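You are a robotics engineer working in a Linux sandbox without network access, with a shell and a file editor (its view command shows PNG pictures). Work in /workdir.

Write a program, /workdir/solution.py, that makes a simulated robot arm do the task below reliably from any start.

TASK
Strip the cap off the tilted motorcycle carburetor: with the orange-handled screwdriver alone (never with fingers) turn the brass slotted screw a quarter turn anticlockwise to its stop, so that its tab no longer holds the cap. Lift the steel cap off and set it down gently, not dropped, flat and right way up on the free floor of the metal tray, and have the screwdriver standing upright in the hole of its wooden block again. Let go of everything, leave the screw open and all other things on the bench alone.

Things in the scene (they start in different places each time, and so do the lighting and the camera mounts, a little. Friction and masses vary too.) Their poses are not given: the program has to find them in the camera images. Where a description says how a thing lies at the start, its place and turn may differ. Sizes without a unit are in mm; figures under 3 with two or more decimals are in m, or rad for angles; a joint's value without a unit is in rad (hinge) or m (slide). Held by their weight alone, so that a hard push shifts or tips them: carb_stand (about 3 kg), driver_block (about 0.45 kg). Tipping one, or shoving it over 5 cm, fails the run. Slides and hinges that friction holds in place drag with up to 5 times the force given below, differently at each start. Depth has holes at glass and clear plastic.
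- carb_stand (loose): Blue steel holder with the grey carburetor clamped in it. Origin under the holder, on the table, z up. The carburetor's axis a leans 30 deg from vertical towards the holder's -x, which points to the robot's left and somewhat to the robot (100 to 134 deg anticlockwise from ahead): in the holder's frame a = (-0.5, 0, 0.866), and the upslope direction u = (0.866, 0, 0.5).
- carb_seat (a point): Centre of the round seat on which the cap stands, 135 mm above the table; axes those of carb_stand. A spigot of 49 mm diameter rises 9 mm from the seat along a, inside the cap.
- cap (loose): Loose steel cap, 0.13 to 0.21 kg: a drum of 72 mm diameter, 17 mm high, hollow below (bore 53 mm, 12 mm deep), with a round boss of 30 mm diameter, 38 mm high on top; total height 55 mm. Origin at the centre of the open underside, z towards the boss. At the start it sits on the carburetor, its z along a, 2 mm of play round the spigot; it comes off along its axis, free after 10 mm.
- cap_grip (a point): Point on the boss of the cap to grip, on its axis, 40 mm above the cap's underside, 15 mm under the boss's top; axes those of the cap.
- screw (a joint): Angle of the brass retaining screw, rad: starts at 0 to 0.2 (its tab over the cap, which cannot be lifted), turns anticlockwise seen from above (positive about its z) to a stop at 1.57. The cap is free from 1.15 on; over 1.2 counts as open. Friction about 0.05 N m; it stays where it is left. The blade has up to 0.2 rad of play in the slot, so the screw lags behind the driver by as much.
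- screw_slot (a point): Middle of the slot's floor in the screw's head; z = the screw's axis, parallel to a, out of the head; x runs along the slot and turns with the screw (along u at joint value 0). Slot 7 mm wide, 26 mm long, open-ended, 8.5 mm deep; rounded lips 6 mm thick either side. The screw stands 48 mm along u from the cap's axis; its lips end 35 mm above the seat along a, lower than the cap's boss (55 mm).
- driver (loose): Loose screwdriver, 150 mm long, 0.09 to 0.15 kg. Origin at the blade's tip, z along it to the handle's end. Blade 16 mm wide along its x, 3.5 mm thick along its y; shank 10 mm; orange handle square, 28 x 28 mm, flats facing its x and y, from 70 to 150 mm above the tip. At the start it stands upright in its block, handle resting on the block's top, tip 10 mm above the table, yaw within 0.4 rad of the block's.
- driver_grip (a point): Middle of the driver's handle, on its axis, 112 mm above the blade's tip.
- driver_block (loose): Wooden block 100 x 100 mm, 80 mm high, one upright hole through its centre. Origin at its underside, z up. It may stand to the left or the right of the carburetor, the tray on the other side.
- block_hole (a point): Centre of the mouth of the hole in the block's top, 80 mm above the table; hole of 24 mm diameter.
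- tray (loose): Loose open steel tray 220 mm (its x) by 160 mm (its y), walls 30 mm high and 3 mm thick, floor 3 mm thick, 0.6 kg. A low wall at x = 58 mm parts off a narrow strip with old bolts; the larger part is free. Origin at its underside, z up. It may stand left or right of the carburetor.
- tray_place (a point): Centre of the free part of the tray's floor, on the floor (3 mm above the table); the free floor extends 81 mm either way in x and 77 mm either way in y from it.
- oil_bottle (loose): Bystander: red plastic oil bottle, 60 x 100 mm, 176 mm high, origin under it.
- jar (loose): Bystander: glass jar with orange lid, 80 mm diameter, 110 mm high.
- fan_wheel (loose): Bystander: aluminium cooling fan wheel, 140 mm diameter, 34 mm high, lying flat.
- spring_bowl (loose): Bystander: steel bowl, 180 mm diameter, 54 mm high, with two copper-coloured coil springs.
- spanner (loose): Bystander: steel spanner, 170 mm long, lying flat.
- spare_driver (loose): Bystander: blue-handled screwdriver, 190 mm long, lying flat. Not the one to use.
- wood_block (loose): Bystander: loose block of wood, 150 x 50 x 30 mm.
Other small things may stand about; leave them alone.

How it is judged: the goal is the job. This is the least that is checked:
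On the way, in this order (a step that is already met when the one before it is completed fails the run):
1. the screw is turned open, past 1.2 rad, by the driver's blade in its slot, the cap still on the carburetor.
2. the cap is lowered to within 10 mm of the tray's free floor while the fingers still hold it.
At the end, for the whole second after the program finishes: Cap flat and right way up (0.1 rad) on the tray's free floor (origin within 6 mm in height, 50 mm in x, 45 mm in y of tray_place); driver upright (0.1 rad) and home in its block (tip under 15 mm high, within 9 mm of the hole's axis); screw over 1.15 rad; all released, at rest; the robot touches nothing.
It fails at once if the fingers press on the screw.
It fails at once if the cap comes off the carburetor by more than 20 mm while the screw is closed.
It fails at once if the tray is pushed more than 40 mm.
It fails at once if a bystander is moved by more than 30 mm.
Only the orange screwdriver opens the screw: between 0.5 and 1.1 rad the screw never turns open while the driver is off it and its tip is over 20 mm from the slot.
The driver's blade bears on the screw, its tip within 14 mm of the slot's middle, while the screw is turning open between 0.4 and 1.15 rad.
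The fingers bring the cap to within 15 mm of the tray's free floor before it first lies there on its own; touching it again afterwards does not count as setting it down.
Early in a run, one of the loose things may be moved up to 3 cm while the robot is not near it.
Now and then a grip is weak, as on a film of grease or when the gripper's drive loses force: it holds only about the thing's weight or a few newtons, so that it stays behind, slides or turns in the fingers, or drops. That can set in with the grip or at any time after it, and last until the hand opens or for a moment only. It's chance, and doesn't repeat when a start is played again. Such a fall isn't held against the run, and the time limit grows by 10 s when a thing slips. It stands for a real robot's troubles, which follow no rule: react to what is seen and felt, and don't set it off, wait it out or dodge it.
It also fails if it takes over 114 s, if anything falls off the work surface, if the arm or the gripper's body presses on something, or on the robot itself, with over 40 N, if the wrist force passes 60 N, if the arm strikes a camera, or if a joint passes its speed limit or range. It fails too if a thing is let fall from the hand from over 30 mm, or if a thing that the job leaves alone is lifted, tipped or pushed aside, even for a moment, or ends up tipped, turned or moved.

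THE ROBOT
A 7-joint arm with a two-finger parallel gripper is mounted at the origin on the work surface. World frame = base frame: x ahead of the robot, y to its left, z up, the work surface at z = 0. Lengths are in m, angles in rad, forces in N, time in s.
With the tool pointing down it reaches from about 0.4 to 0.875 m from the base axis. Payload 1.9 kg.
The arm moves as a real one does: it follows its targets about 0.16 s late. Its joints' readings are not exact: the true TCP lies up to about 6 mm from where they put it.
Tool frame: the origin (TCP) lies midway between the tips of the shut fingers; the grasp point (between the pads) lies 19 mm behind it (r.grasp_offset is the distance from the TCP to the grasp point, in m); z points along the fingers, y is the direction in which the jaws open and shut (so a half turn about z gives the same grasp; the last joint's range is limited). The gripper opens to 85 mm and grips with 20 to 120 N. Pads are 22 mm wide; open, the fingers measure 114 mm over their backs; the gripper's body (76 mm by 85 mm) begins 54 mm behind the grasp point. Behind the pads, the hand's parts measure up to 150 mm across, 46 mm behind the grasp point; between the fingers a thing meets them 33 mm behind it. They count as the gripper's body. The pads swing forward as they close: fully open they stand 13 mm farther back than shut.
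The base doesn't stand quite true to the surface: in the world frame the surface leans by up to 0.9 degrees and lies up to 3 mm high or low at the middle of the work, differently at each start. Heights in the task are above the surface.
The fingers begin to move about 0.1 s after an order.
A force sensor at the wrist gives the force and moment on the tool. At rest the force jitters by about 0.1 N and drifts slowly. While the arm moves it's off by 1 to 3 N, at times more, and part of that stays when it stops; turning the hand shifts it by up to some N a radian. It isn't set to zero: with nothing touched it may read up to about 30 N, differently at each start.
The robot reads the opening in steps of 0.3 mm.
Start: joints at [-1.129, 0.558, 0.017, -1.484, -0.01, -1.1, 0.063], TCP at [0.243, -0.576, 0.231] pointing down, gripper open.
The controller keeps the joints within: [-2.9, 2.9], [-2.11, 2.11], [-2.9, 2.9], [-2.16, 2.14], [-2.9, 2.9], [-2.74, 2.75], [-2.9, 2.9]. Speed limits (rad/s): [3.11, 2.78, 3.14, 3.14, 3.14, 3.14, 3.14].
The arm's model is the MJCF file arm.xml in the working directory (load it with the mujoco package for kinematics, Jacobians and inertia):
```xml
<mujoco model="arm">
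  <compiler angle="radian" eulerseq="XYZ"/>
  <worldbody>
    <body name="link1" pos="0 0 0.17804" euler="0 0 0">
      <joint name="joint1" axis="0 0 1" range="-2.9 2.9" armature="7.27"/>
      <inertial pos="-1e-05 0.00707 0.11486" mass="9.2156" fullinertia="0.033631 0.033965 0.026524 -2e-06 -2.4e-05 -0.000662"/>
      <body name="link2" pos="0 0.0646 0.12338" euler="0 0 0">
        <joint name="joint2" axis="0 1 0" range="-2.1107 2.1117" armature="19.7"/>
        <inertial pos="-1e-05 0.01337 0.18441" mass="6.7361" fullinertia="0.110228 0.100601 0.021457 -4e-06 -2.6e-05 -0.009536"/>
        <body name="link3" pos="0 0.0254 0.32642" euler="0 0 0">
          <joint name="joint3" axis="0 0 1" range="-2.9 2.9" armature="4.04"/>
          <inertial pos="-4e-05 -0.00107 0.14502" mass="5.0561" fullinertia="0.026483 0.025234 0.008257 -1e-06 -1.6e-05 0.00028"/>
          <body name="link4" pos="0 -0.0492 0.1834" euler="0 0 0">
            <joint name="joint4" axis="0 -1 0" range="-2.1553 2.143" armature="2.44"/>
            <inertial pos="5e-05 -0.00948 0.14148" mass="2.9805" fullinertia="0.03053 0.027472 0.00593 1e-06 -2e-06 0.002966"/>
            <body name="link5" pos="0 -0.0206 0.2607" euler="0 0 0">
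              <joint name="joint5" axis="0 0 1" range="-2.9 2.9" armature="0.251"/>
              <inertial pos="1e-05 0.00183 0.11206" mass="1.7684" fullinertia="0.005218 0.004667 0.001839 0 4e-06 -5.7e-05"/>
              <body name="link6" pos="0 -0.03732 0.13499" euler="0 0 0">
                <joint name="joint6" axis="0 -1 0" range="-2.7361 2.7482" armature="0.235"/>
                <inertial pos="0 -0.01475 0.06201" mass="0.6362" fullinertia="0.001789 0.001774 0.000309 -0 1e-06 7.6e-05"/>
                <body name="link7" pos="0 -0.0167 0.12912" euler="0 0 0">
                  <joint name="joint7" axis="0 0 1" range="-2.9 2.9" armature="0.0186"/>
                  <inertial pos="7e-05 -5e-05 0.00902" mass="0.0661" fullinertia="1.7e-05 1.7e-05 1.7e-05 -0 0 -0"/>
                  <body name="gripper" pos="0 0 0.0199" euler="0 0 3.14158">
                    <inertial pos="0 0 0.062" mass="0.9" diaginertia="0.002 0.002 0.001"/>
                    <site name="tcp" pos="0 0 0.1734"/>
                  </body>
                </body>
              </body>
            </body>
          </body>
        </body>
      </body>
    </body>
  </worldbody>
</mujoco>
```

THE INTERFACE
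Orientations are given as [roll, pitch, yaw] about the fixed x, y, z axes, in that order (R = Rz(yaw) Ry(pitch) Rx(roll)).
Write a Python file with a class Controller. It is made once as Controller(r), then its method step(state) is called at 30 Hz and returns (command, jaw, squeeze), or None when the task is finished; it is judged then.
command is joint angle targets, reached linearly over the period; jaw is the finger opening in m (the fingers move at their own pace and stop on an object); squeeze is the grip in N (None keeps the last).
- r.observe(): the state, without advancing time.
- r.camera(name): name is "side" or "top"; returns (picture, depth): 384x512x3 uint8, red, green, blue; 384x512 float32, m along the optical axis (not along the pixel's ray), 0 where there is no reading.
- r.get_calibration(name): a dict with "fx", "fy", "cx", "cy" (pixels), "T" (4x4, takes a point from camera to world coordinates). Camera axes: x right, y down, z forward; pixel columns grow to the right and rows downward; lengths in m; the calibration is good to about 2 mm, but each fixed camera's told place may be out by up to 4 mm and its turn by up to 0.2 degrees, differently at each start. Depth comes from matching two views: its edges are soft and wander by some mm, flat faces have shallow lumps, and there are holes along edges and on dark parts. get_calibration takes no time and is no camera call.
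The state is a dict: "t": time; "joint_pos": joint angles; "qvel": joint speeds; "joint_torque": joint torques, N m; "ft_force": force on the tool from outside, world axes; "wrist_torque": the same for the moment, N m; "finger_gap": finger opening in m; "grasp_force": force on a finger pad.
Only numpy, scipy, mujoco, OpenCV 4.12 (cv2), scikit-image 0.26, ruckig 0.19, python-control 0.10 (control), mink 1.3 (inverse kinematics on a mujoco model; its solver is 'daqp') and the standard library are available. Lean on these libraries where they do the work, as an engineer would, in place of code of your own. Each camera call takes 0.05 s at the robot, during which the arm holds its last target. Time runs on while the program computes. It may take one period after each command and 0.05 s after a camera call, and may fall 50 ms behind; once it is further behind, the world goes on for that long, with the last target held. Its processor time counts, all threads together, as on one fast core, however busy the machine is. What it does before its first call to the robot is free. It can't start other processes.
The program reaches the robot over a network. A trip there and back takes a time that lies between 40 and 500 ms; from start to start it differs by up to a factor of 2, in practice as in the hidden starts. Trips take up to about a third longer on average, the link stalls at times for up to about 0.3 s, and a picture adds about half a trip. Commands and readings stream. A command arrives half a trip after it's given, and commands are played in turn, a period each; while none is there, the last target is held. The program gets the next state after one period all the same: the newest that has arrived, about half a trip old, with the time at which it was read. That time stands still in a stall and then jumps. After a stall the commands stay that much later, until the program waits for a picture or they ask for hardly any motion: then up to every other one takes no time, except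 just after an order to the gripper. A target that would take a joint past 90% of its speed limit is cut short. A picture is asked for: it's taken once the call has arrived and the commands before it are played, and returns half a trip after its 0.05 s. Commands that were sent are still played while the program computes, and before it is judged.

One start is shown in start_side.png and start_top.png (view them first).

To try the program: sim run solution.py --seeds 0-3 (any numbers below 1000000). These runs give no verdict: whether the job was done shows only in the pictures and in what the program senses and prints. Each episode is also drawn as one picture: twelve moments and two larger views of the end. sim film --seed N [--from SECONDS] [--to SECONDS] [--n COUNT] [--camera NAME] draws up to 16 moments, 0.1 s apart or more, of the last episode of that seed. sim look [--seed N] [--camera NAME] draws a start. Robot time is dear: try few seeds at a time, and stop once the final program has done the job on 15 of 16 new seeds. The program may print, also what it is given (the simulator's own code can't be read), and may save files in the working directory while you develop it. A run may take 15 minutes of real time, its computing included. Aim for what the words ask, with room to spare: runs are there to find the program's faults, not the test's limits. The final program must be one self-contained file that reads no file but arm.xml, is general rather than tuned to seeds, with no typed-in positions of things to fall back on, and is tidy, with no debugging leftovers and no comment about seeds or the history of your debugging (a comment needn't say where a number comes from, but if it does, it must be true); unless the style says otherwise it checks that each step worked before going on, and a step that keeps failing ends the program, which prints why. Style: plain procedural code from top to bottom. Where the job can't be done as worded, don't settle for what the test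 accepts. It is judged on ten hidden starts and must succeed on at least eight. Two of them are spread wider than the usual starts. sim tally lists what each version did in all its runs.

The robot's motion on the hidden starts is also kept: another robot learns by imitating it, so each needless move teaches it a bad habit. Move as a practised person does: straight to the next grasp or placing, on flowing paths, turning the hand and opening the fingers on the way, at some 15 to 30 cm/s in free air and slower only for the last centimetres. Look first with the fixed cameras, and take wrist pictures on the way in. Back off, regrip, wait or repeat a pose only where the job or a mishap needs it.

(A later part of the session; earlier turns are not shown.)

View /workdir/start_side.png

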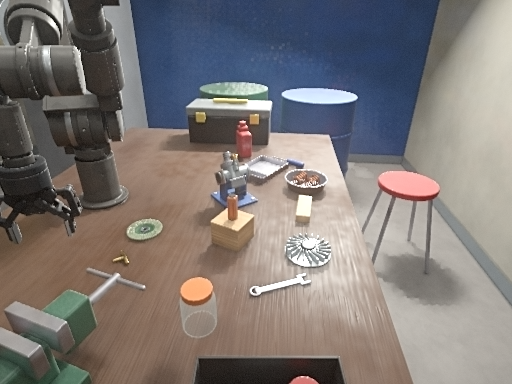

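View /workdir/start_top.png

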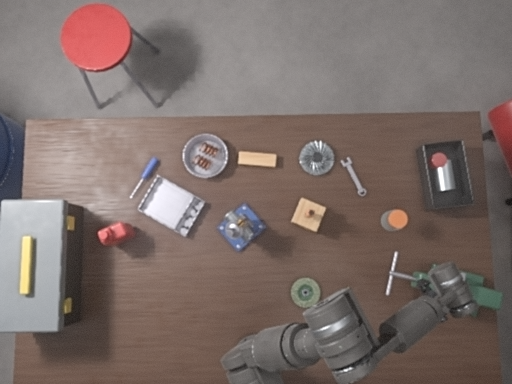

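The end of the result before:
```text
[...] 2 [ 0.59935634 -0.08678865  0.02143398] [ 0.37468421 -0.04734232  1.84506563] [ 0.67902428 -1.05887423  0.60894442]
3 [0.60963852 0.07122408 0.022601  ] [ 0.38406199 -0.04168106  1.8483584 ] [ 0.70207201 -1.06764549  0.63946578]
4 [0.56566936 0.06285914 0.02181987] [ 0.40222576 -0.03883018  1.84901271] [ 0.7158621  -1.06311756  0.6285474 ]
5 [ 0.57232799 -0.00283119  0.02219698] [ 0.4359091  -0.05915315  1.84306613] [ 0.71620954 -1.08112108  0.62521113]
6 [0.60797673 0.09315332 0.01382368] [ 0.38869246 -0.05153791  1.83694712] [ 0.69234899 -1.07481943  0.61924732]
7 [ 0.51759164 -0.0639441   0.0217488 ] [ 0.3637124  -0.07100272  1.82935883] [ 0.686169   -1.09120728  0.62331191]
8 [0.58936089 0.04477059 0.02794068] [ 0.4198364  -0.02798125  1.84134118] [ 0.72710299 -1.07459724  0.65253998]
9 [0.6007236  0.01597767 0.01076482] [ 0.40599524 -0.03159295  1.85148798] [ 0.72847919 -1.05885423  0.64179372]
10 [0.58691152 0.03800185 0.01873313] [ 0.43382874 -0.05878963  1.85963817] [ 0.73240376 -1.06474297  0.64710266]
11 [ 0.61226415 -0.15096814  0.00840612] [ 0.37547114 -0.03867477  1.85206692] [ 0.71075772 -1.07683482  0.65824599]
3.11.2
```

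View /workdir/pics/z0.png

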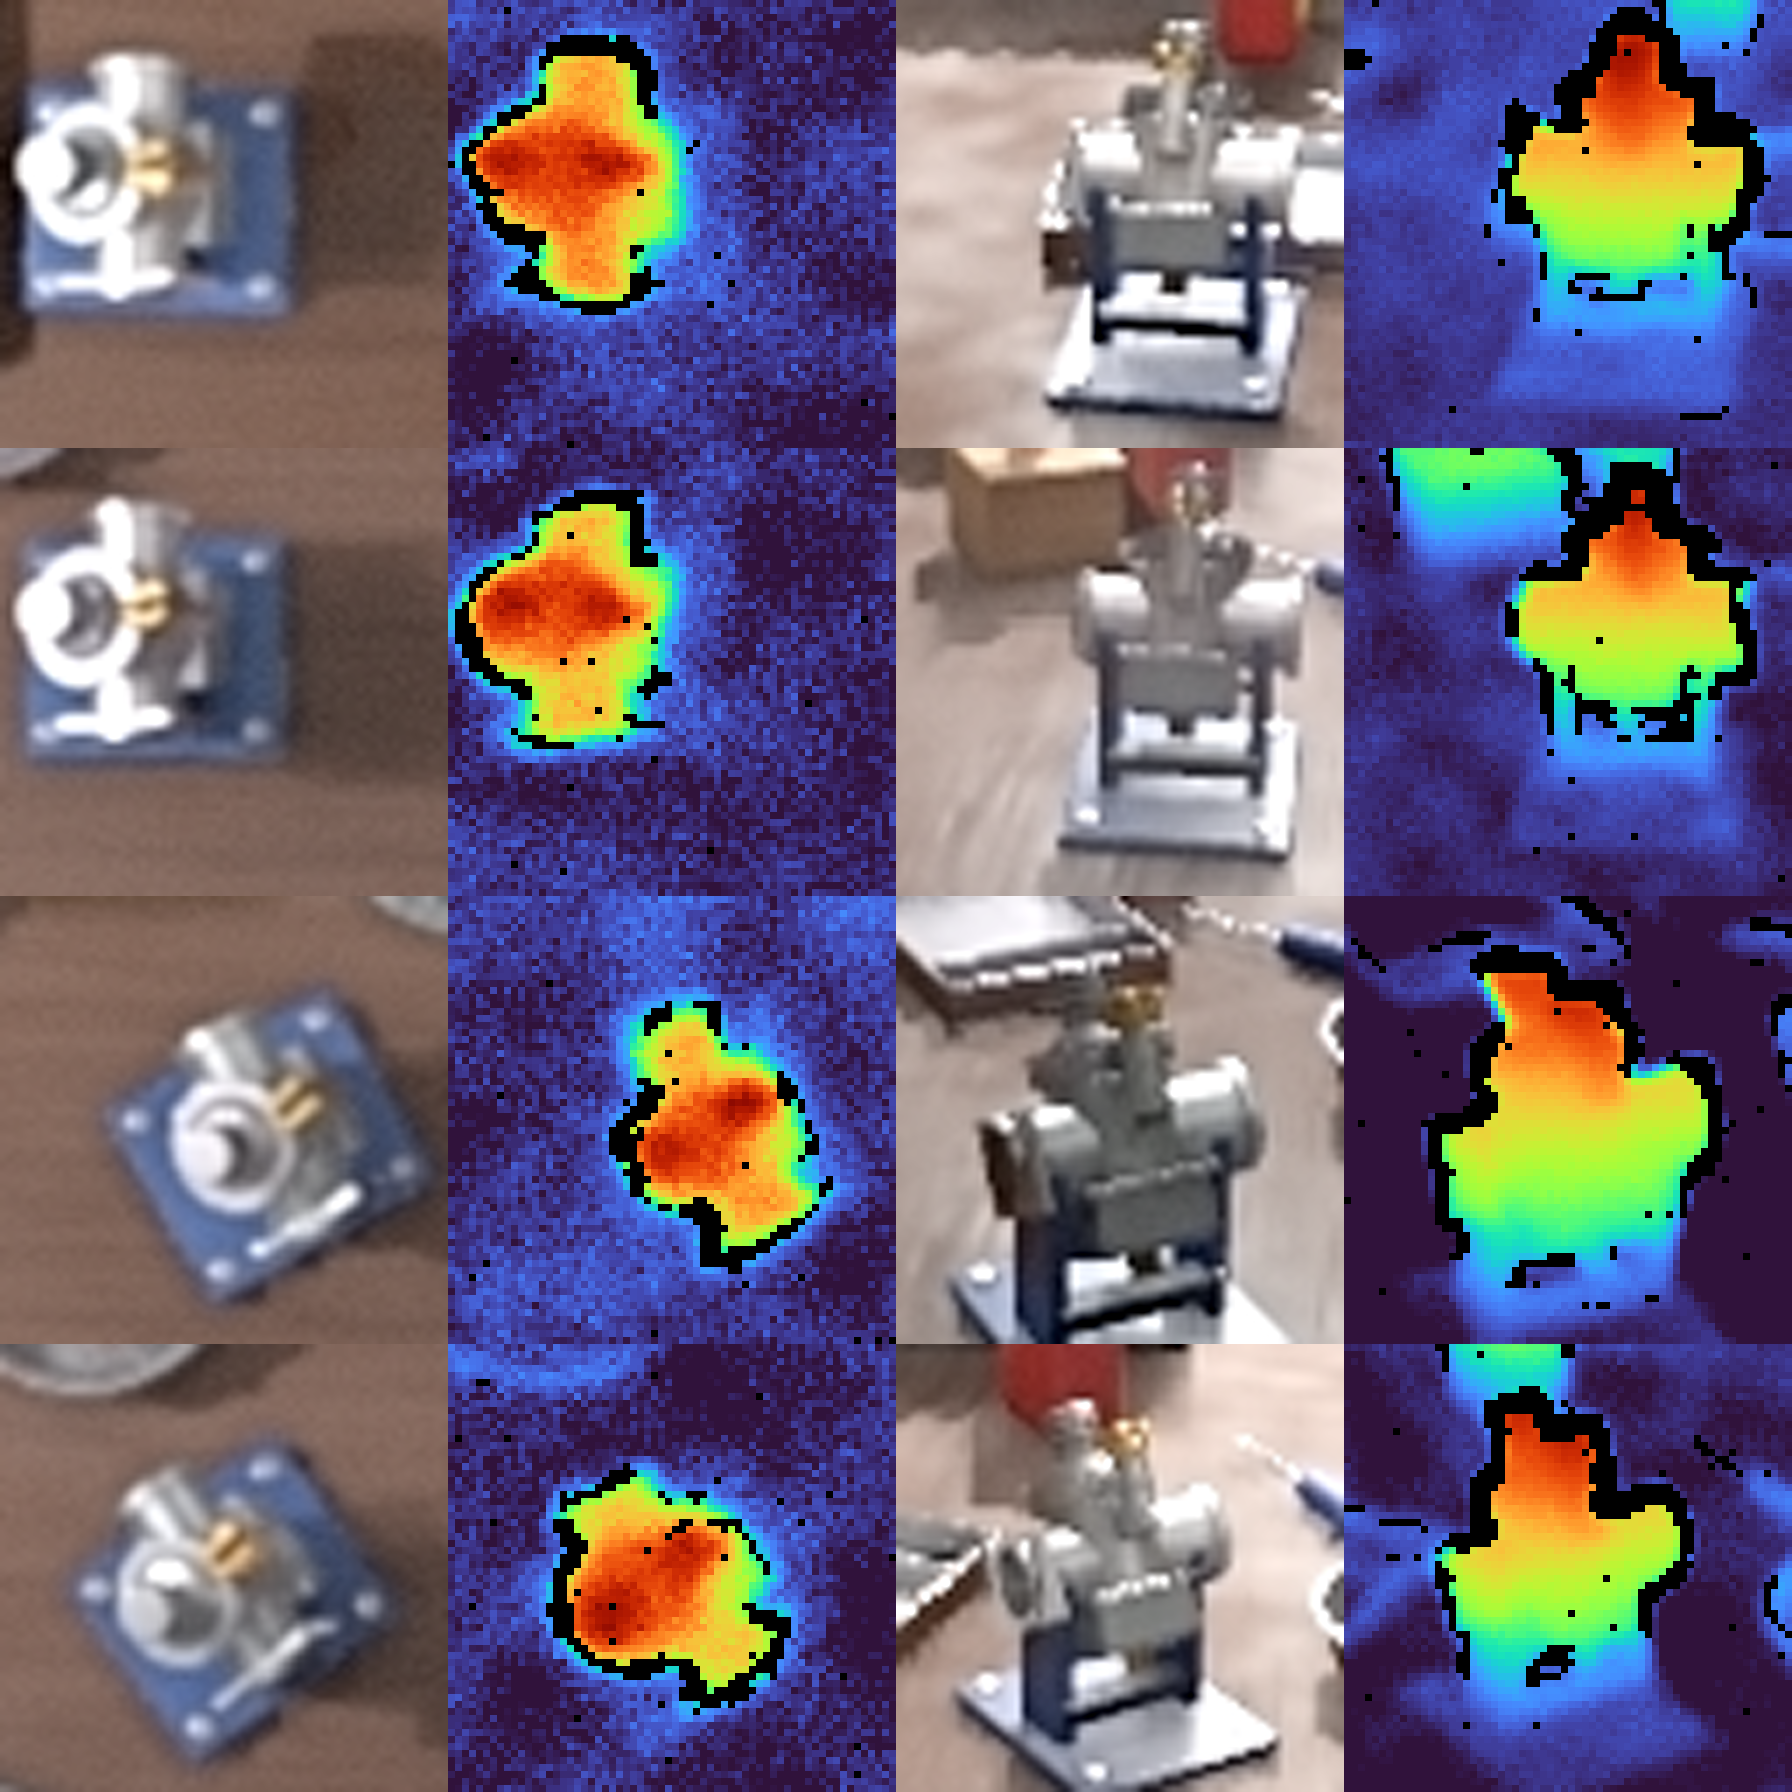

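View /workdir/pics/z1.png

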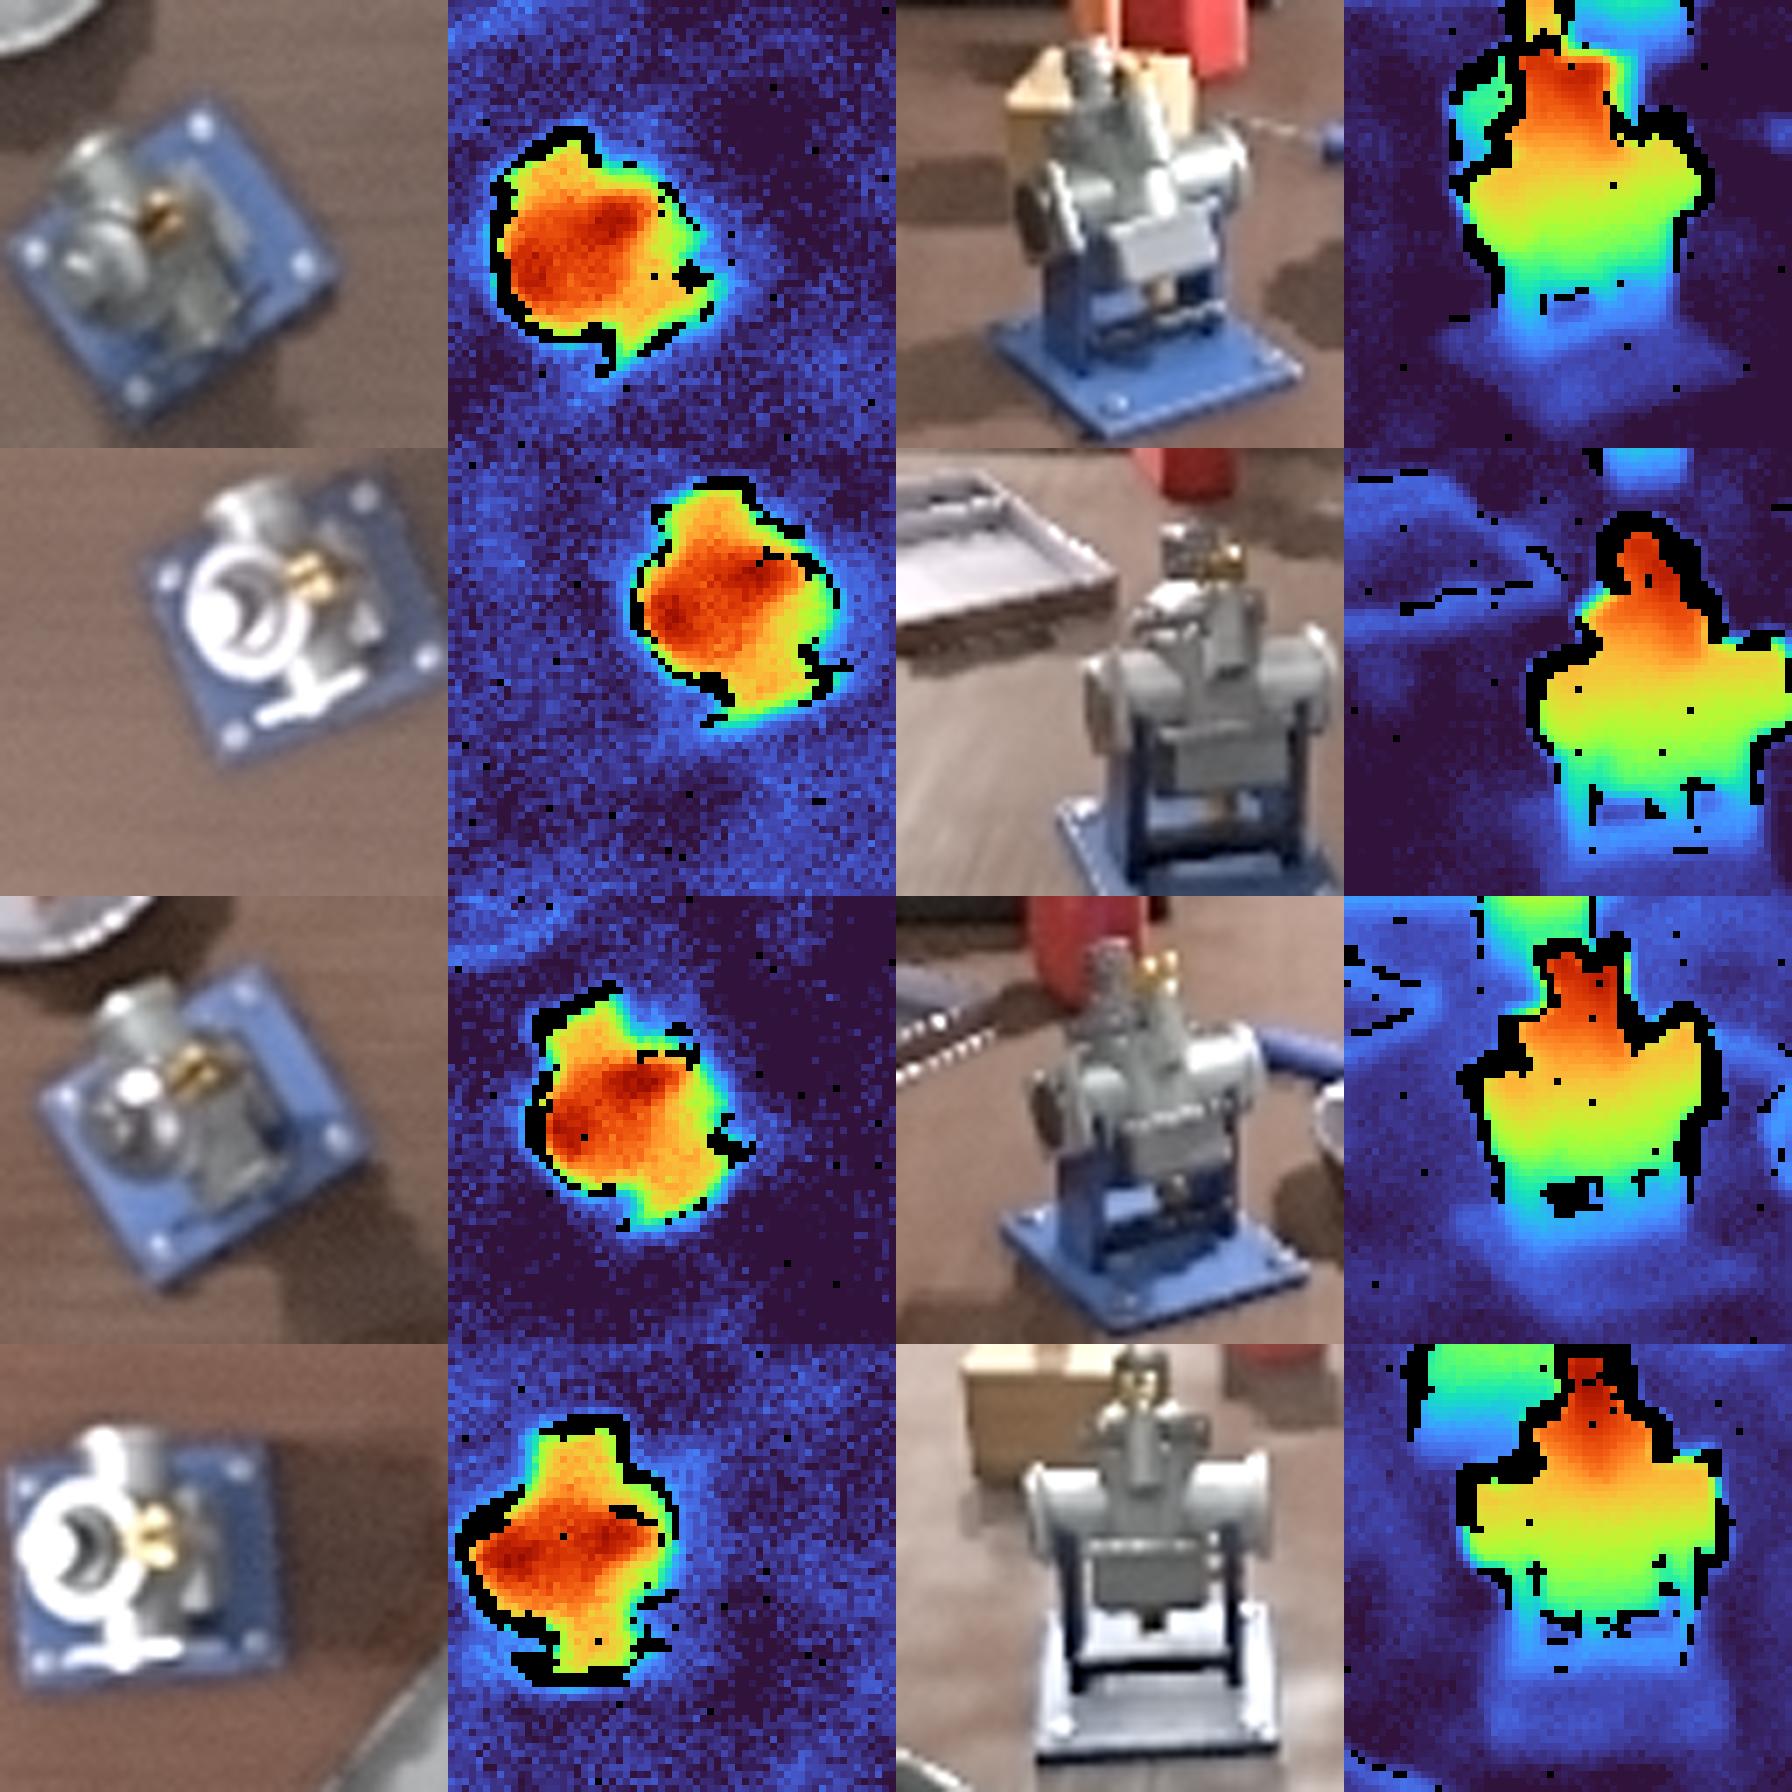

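```bash
cd /workdir; cat > view.py <<'E'
from common import *
blk=[(311,247),(148,238),(309,248),(321,238),(164,228),(303,251),(320,225),(175,245),(339,234),(337,226),(169,222),(187,211)]
try_=[(185,208),(311,238),(163,231),(199,252),(311,210),(165,255),(144,263),(311,252),(166,244),(167,220),(311,229),(356,235)]
rows=[];tr=[]
for i in range(12):
    D=load(i); P=cloud(D['top_d0'],D['top_K'],D['top_T'])
    u,v=blk[i]; c=np.median(P[v-6:v+6,u-6:u+6].reshape(-1,3),0); print(c); c[2]=.1
    row=[]
    for cam in ('top','side'):
        u,v=proj(c,D[cam+'_K'],D[cam+'_T']).astype(int)
        sl=np.s_[v-28:v+28,u-28:u+28]
        row+=[cv2.resize(D[cam+'_im0'][sl][...,::-1],None,fx=6,fy=6,interpolation=cv2.INTER_CUBIC)]
    rows.append(np.hstack(row))
    u,v=try_[i]; sl=np.s_[v-42:v+42,u-42:u+42]
    z=cv2.applyColorMap(np.clip((P[sl][...,2]+.02)/.08*255,0,255).astype(np.uint8),cv2.COLORMAP_TURBO); z[D['top_d0'][sl]==0]=0
    tr.append(np.hstack([cv2.resize(D['top_im0'][sl][...,::-1],None,fx=4,fy=4,interpolation=cv2.INTER_CUBIC),cv2.resize(z,None,fx=4,fy=4,interpolation=cv2.INTER_NEAREST)]))
cv2.imwrite('pics/z0.png',np.vstack([np.hstack(rows[3*k:3*k+3]) for k in range(4)]))
cv2.imwrite('pics/z1.png',np.vstack([np.hstack(tr[3*k:3*k+3]) for k in range(4)]))
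D=load(0)
print([np.std(D['top_im0'].astype(float)-D['top_im1']), np.median(abs(D['top_d0']-D['top_d1']))])
E
python view.py
```

View /workdir/pics/z0.png

View /workdir/pics/z1.png

```text
[ 0.42587574 -0.23431439  0.10876548]
[0.45465999 0.40046897 0.10583167]
[ 0.39926434 -0.20579649  0.12824086]
[ 0.45765699 -0.27300433  0.0916595 ]
[0.50366125 0.33670387 0.10276874]
[ 0.42512332 -0.20654102  0.11214077]
[ 0.49597454 -0.27081112  0.08554985]
[0.42112603 0.29356294 0.09948409]
[ 0.48005456 -0.35319038  0.10702208]
[ 0.50240198 -0.32842631  0.10753702]
[0.4902408  0.29659677 0.10393631]
[0.55925001 0.25682477 0.08941424]
[np.float64(2.7820621796100005), np.float32(0.005860448)]
```

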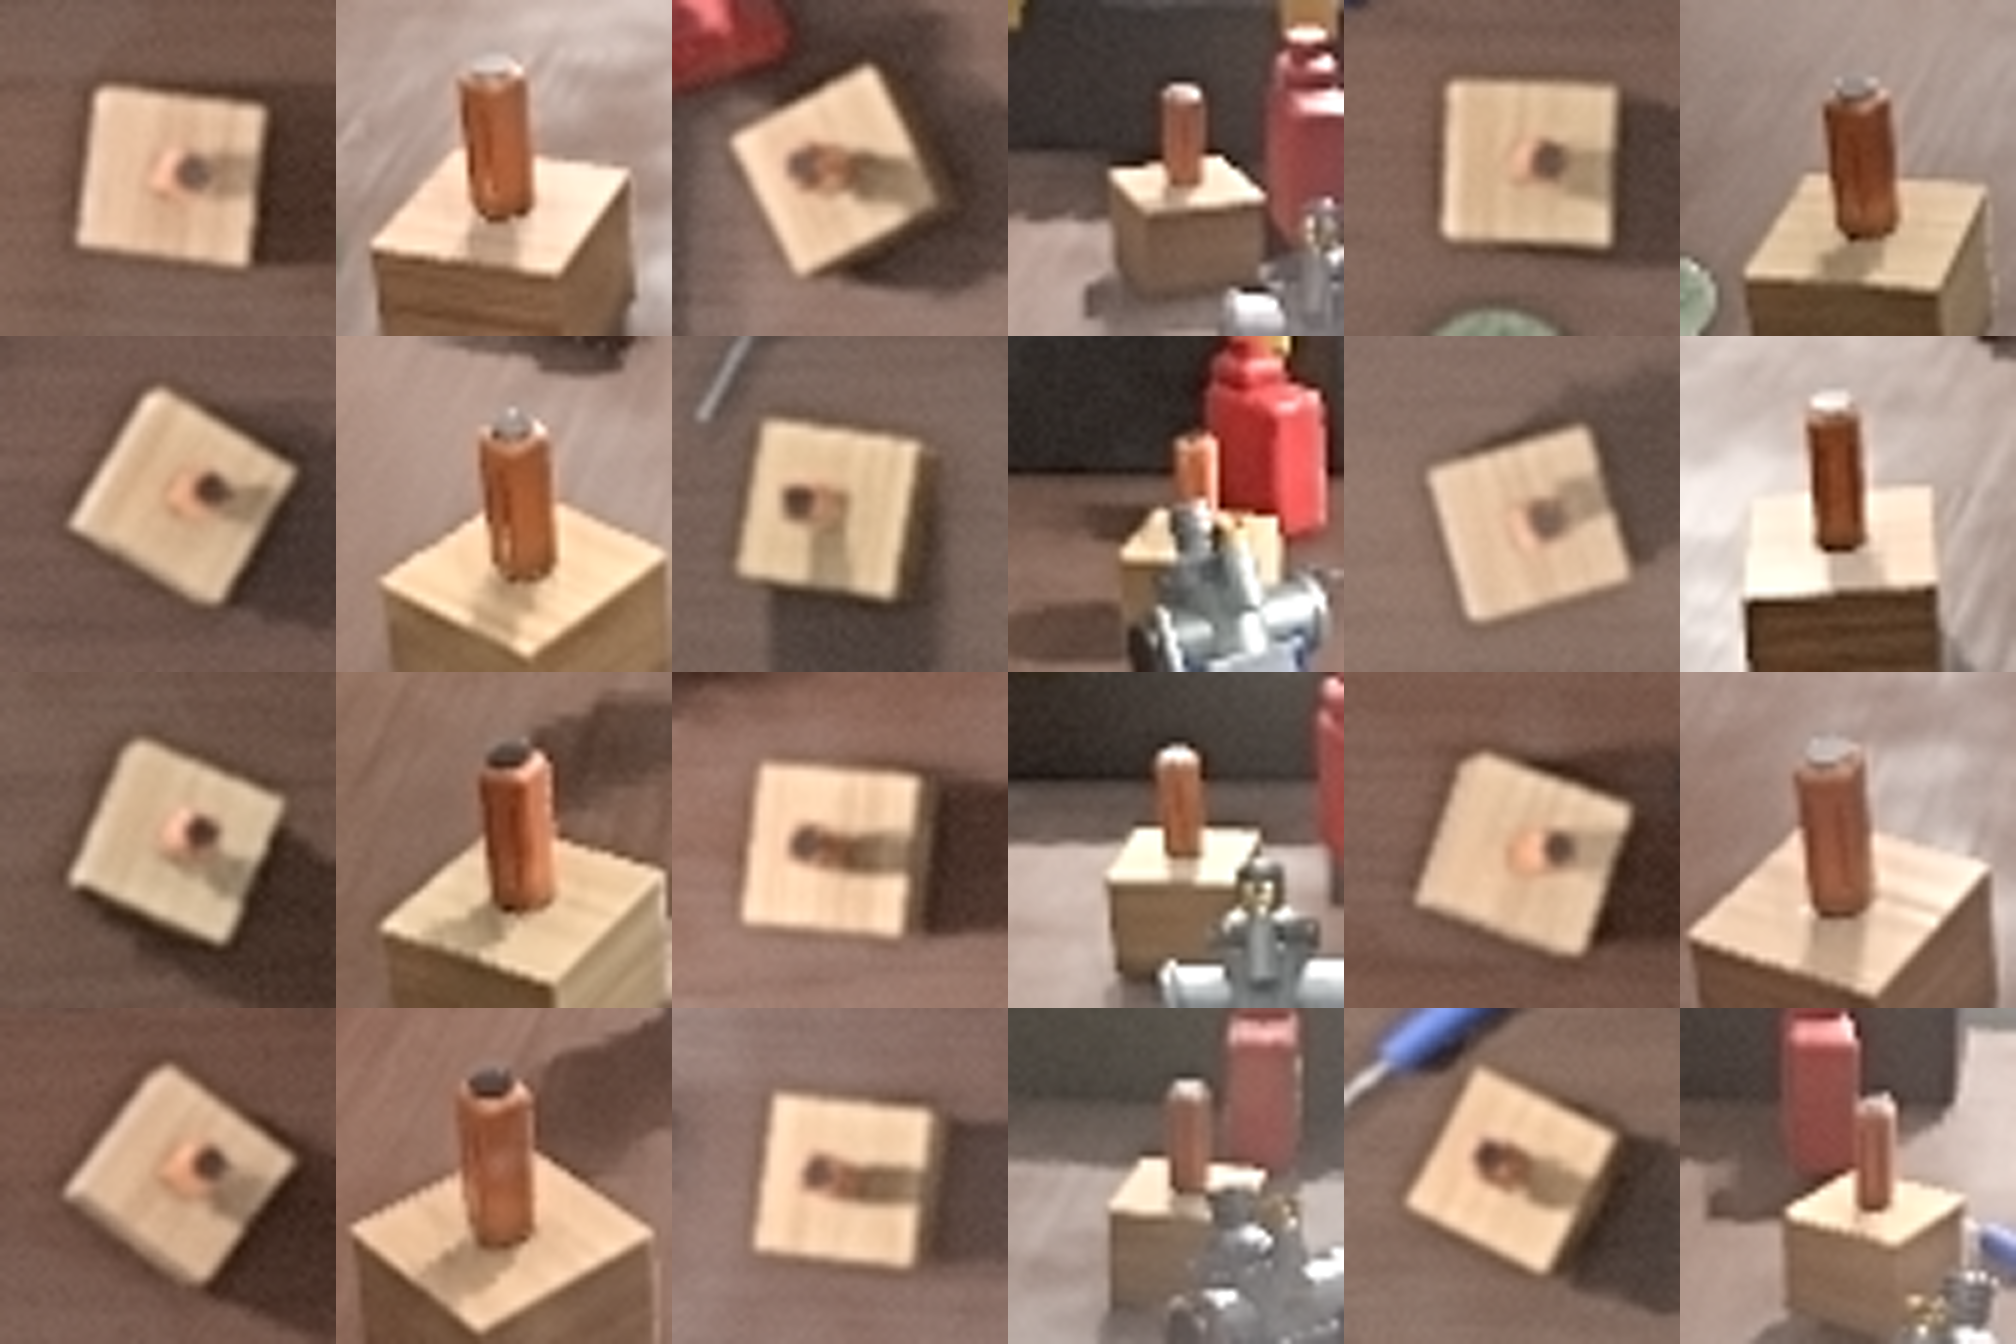

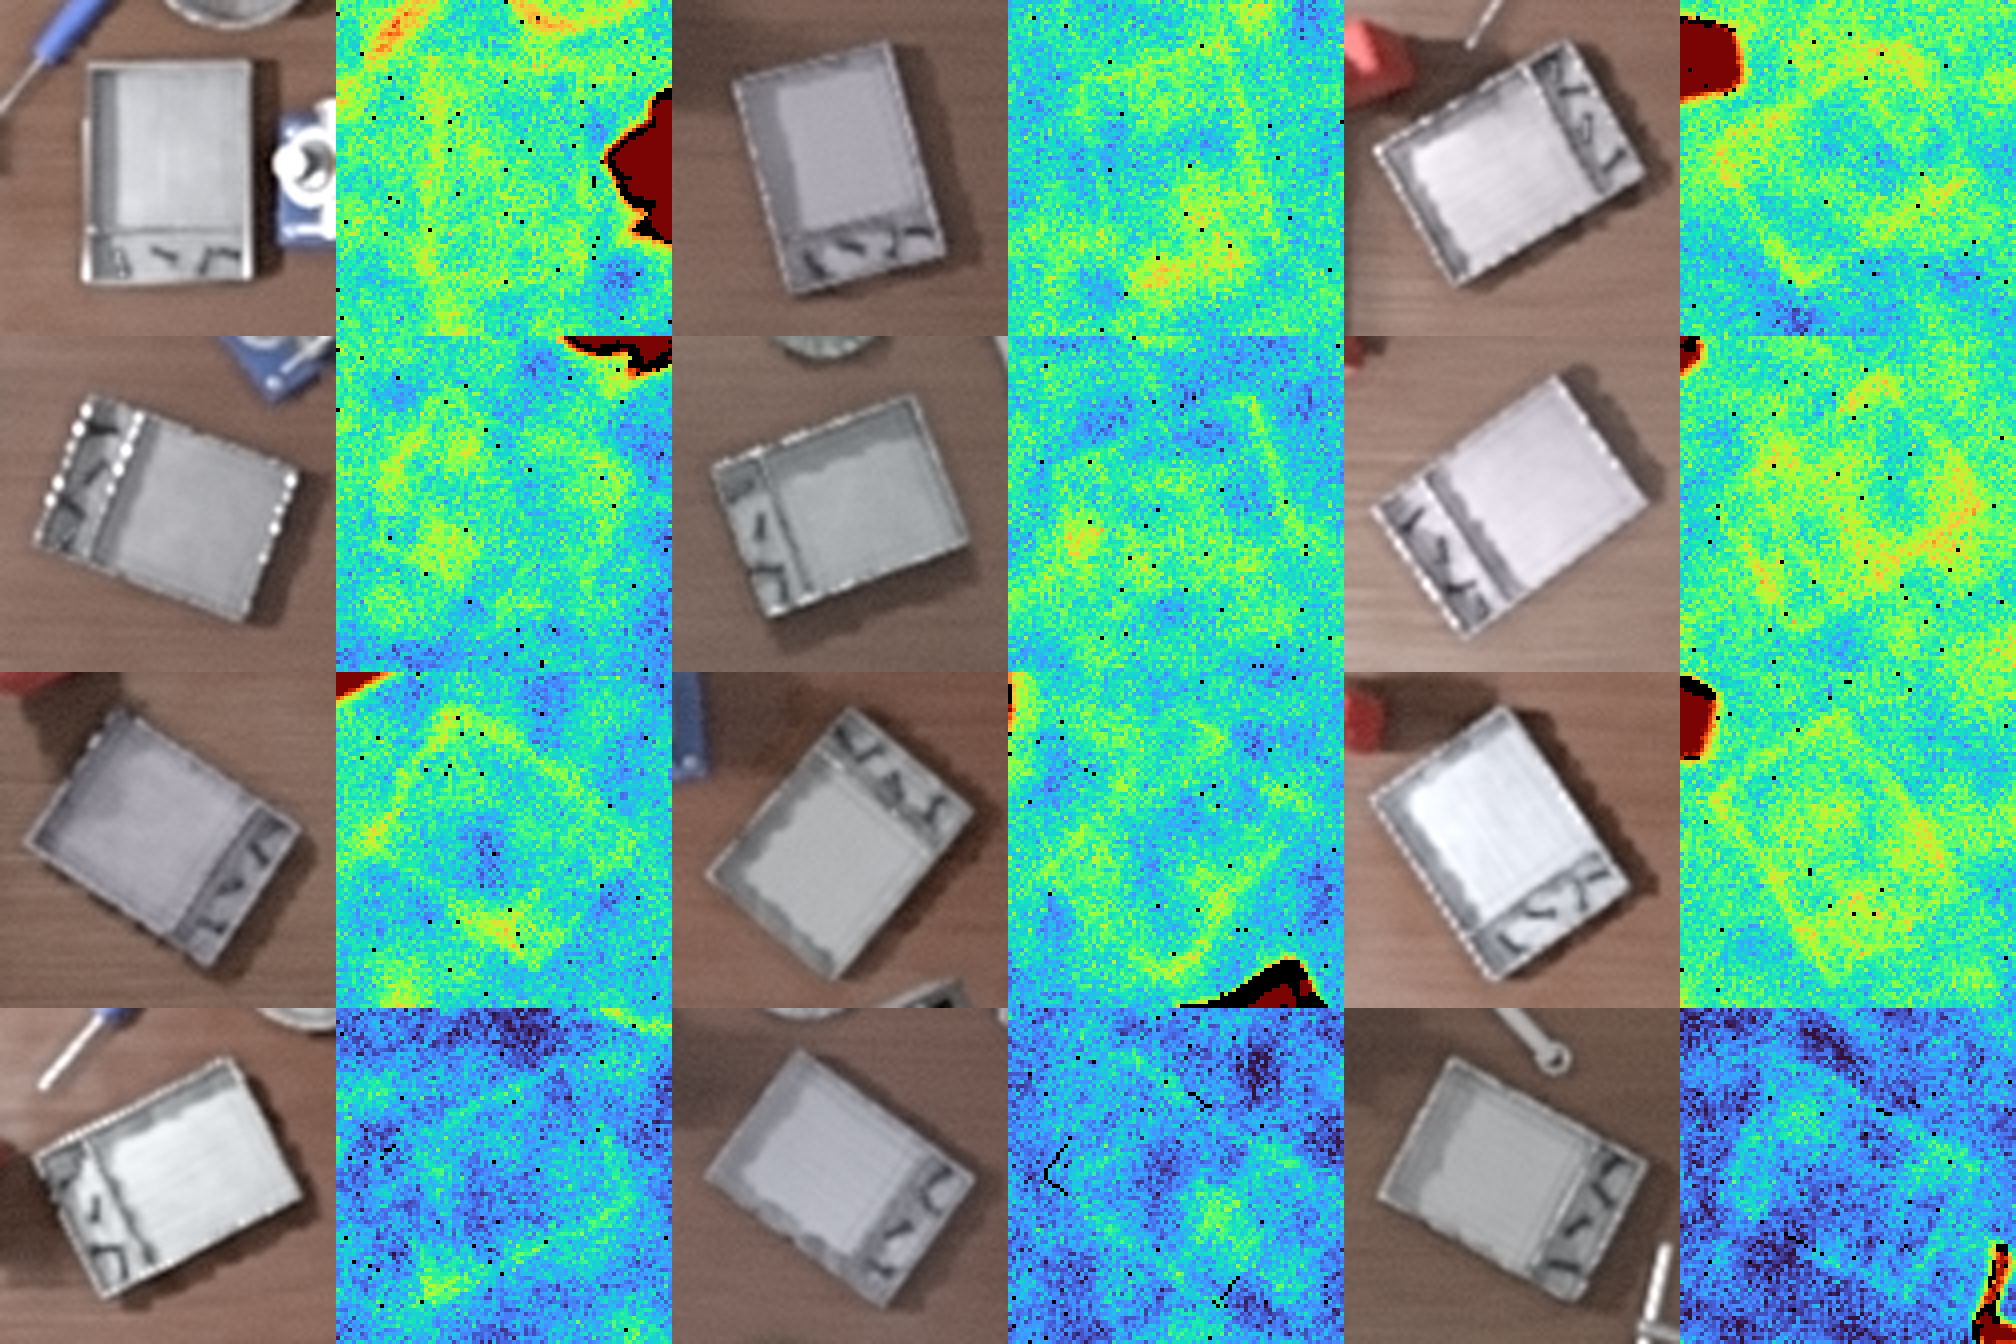

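```bash
cd /workdir; cat > view.py <<'E'
from common import *
import mujoco
rows=[]
for i in range(12):
    D=load(i); out=[]
    for cam in ('top','side'):
        d=np.median([D[f'{cam}_d{k}'] for k in range(3)],0)
        P=cloud(d,D[cam+'_K'],D[cam+'_T']); m=(d>0)&(P[...,0]>.25)&(P[...,0]<.85)&(abs(P[...,1])<.55)&(abs(P[...,2])<.03)
        Q=P[m]; A=np.c_[np.ones(len(Q)),Q[:,0]-.55,Q[:,1]]; k=np.ones(len(Q),bool)
        for _ in range(5):
            c=np.linalg.lstsq(A[k],Q[k,2],rcond=None)[0]; r=Q[:,2]-A@c; k=abs(r)<2*r[k].std()
        out+=[c*1000,r[k].std()*1000]
    print(i,*[np.round(o,1) for o in out])
    P=cloud(D['top_d0'],D['top_K'],D['top_T']); im=D['top_im0'].astype(int)
    m=(im[...,2]>im[...,0]+25)&(P[...,0]>.4)&(P[...,0]<.75)&(abs(P[...,1])<.25)&(D['top_d0']>0)
    v,u=np.nonzero(m); K,T=D['top_K'],D['top_T']
    ray=np.c_[(u-K[2])/K[0],(v-K[3])/K[1],np.ones(len(u))]@T[:3,:3].T
    Q=T[:3,3]+ray*((.01-T[2,3])/ray[:,2:])
    (cx,cy),(w,h),an=cv2.minAreaRect((Q[:,:2]*1000).astype(np.float32))
    if w<h: w,h,an=h,w,an+90
    an=(an+150)%180-150
    print('   ',cx,cy,w,h,an)
    an=np.radians(an); g=np.arange(-110,110,.5); X,Y=np.meshgrid(g,-g)
    W=np.stack([cx+X*np.cos(an)-Y*np.sin(an),cy+X*np.sin(an)+Y*np.cos(an),10+0*X],-1)/1000
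    uv=proj(W,K,T).astype(np.float32)
    a=cv2.remap(D['top_im0'],uv[...,0],uv[...,1],cv2.INTER_CUBIC)[...,::-1].copy()
    a[20::40,20::40]=(0,255,0);a[21::40,20::40]=(0,255,0);a[20::40,21::40]=(0,255,0)
    rows.append(a)
cv2.imwrite('pics/z0.png',np.vstack([np.hstack(rows[4*k:4*k+4]) for k in range(3)]))
m=mujoco.MjModel.from_xml_path('arm.xml'); d=mujoco.MjData(m); d.qpos[:]=[-1.129, 0.558, 0.017, -1.484, -0.01, -1.1, 0.063]; mujoco.mj_forward(m,d); print(d.site_xpos,d.site_xmat.reshape(3,3),d.xpos)
E
python view.py
```

View /workdir/pics/z0.png

```text
0 [ 7.1  2.5 10.5] 3.9 [ 9.1 -3.5 11.6] 1.5
    570.8993530273438 71.02855682373047 150.7875213623047 122.89684295654297 -92.79853820800781
1 [  5.3 -10.2  -4.4] 4.0 [  5.2 -10.1   1.2] 1.5
    602.16015625 64.12638092041016 143.50535583496094 123.8215103149414 -89.26958948373795
2 [ 8.9 17.7  4.2] 3.8 [-8.1 15.6  2. ] 1.5
    600.1043090820312 -111.20834350585938 150.53939819335938 127.89568328857422 -59.4351863861084
3 [ 4.1  2.9 10.7] 4.1 [-1.6  5.7 12.1] 1.5
    605.881103515625 74.32632446289062 151.436767578125 125.19784545898438 -50.635520935058594
4 [  6.1 -13.8   1.5] 4.1 [ -0.1 -14.1   0.3] 1.5
    557.4716796875 103.76123046875 150.09596252441406 132.1597137451172 -54.237274169921875
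5 [10.1 -8.4  0.2] 3.7 [ 1.8 -8.1  3.9] 1.6
    614.3057250976562 -39.340240478515625 140.54354858398438 116.65592193603516 -68.04134368896484
6 [-1.1 -1.1 14.2] 4.0 [ 5.2  0.7 15.7] 1.5
    620.778564453125 115.19742584228516 152.69790649414062 131.24220275878906 -57.57524871826172
7 [ 8.2  7.9 11.6] 3.7 [ 4.8  5.1 14. ] 1.6
    528.7417602539062 -14.046501159667969 143.90447998046875 126.50881958007812 -84.9261589050293
8 [ 9.9 -4.9  0.3] 3.9 [ 3.1 -7.3 -1. ] 1.6
    623.4183959960938 37.37687683105469 147.49810791015625 124.08665466308594 -43.01457214355469
9 [ -2.4 -10.7  -5.3] 4.1 [ -0.3 -12.1  -0.5] 1.4
    592.0537109375 36.332481384277344 150.80227661132812 126.48149108886719 -65.84499549865723
10 [-1.7 -9.2  9.3] 4.0 [  5.8 -13.5  10.7] 1.7
    589.0084838867188 37.9033203125 152.6189727783203 128.69293212890625 -45.504356384277344
11 [-8.9  6.1 -6.7] 4.1 [ 0.7  3.1 -4.4] 1.9
    640.0743408203125 -114.7008056640625 147.78660583496094 126.09660339355469 -109.23621368408203
[[ 0.24249482 -0.57601581  0.2312583 ]] [[ 3.87363128e-01 -9.21927222e-01 -6.20690358e-05]
 [-9.21927166e-01 -3.87363127e-01  3.28462233e-04]
 [-3.26861530e-04 -7.00110278e-05 -9.99999944e-01]] [[ 0.          0.          0.        ]
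 [ 0.          0.          0.17804   ]
 [ 0.05839744  0.02762063  0.30142   ]
 [ 0.15525725 -0.1177607   0.57832724]
 [ 0.1526111  -0.2272199   0.73346551]
 [ 0.23741486 -0.44436481  0.61495282]
 [ 0.25747329 -0.56869646  0.55367979]
 [ 0.24250682 -0.57607931  0.42455829]
 [ 0.24250558 -0.57607277  0.40465829]]
```

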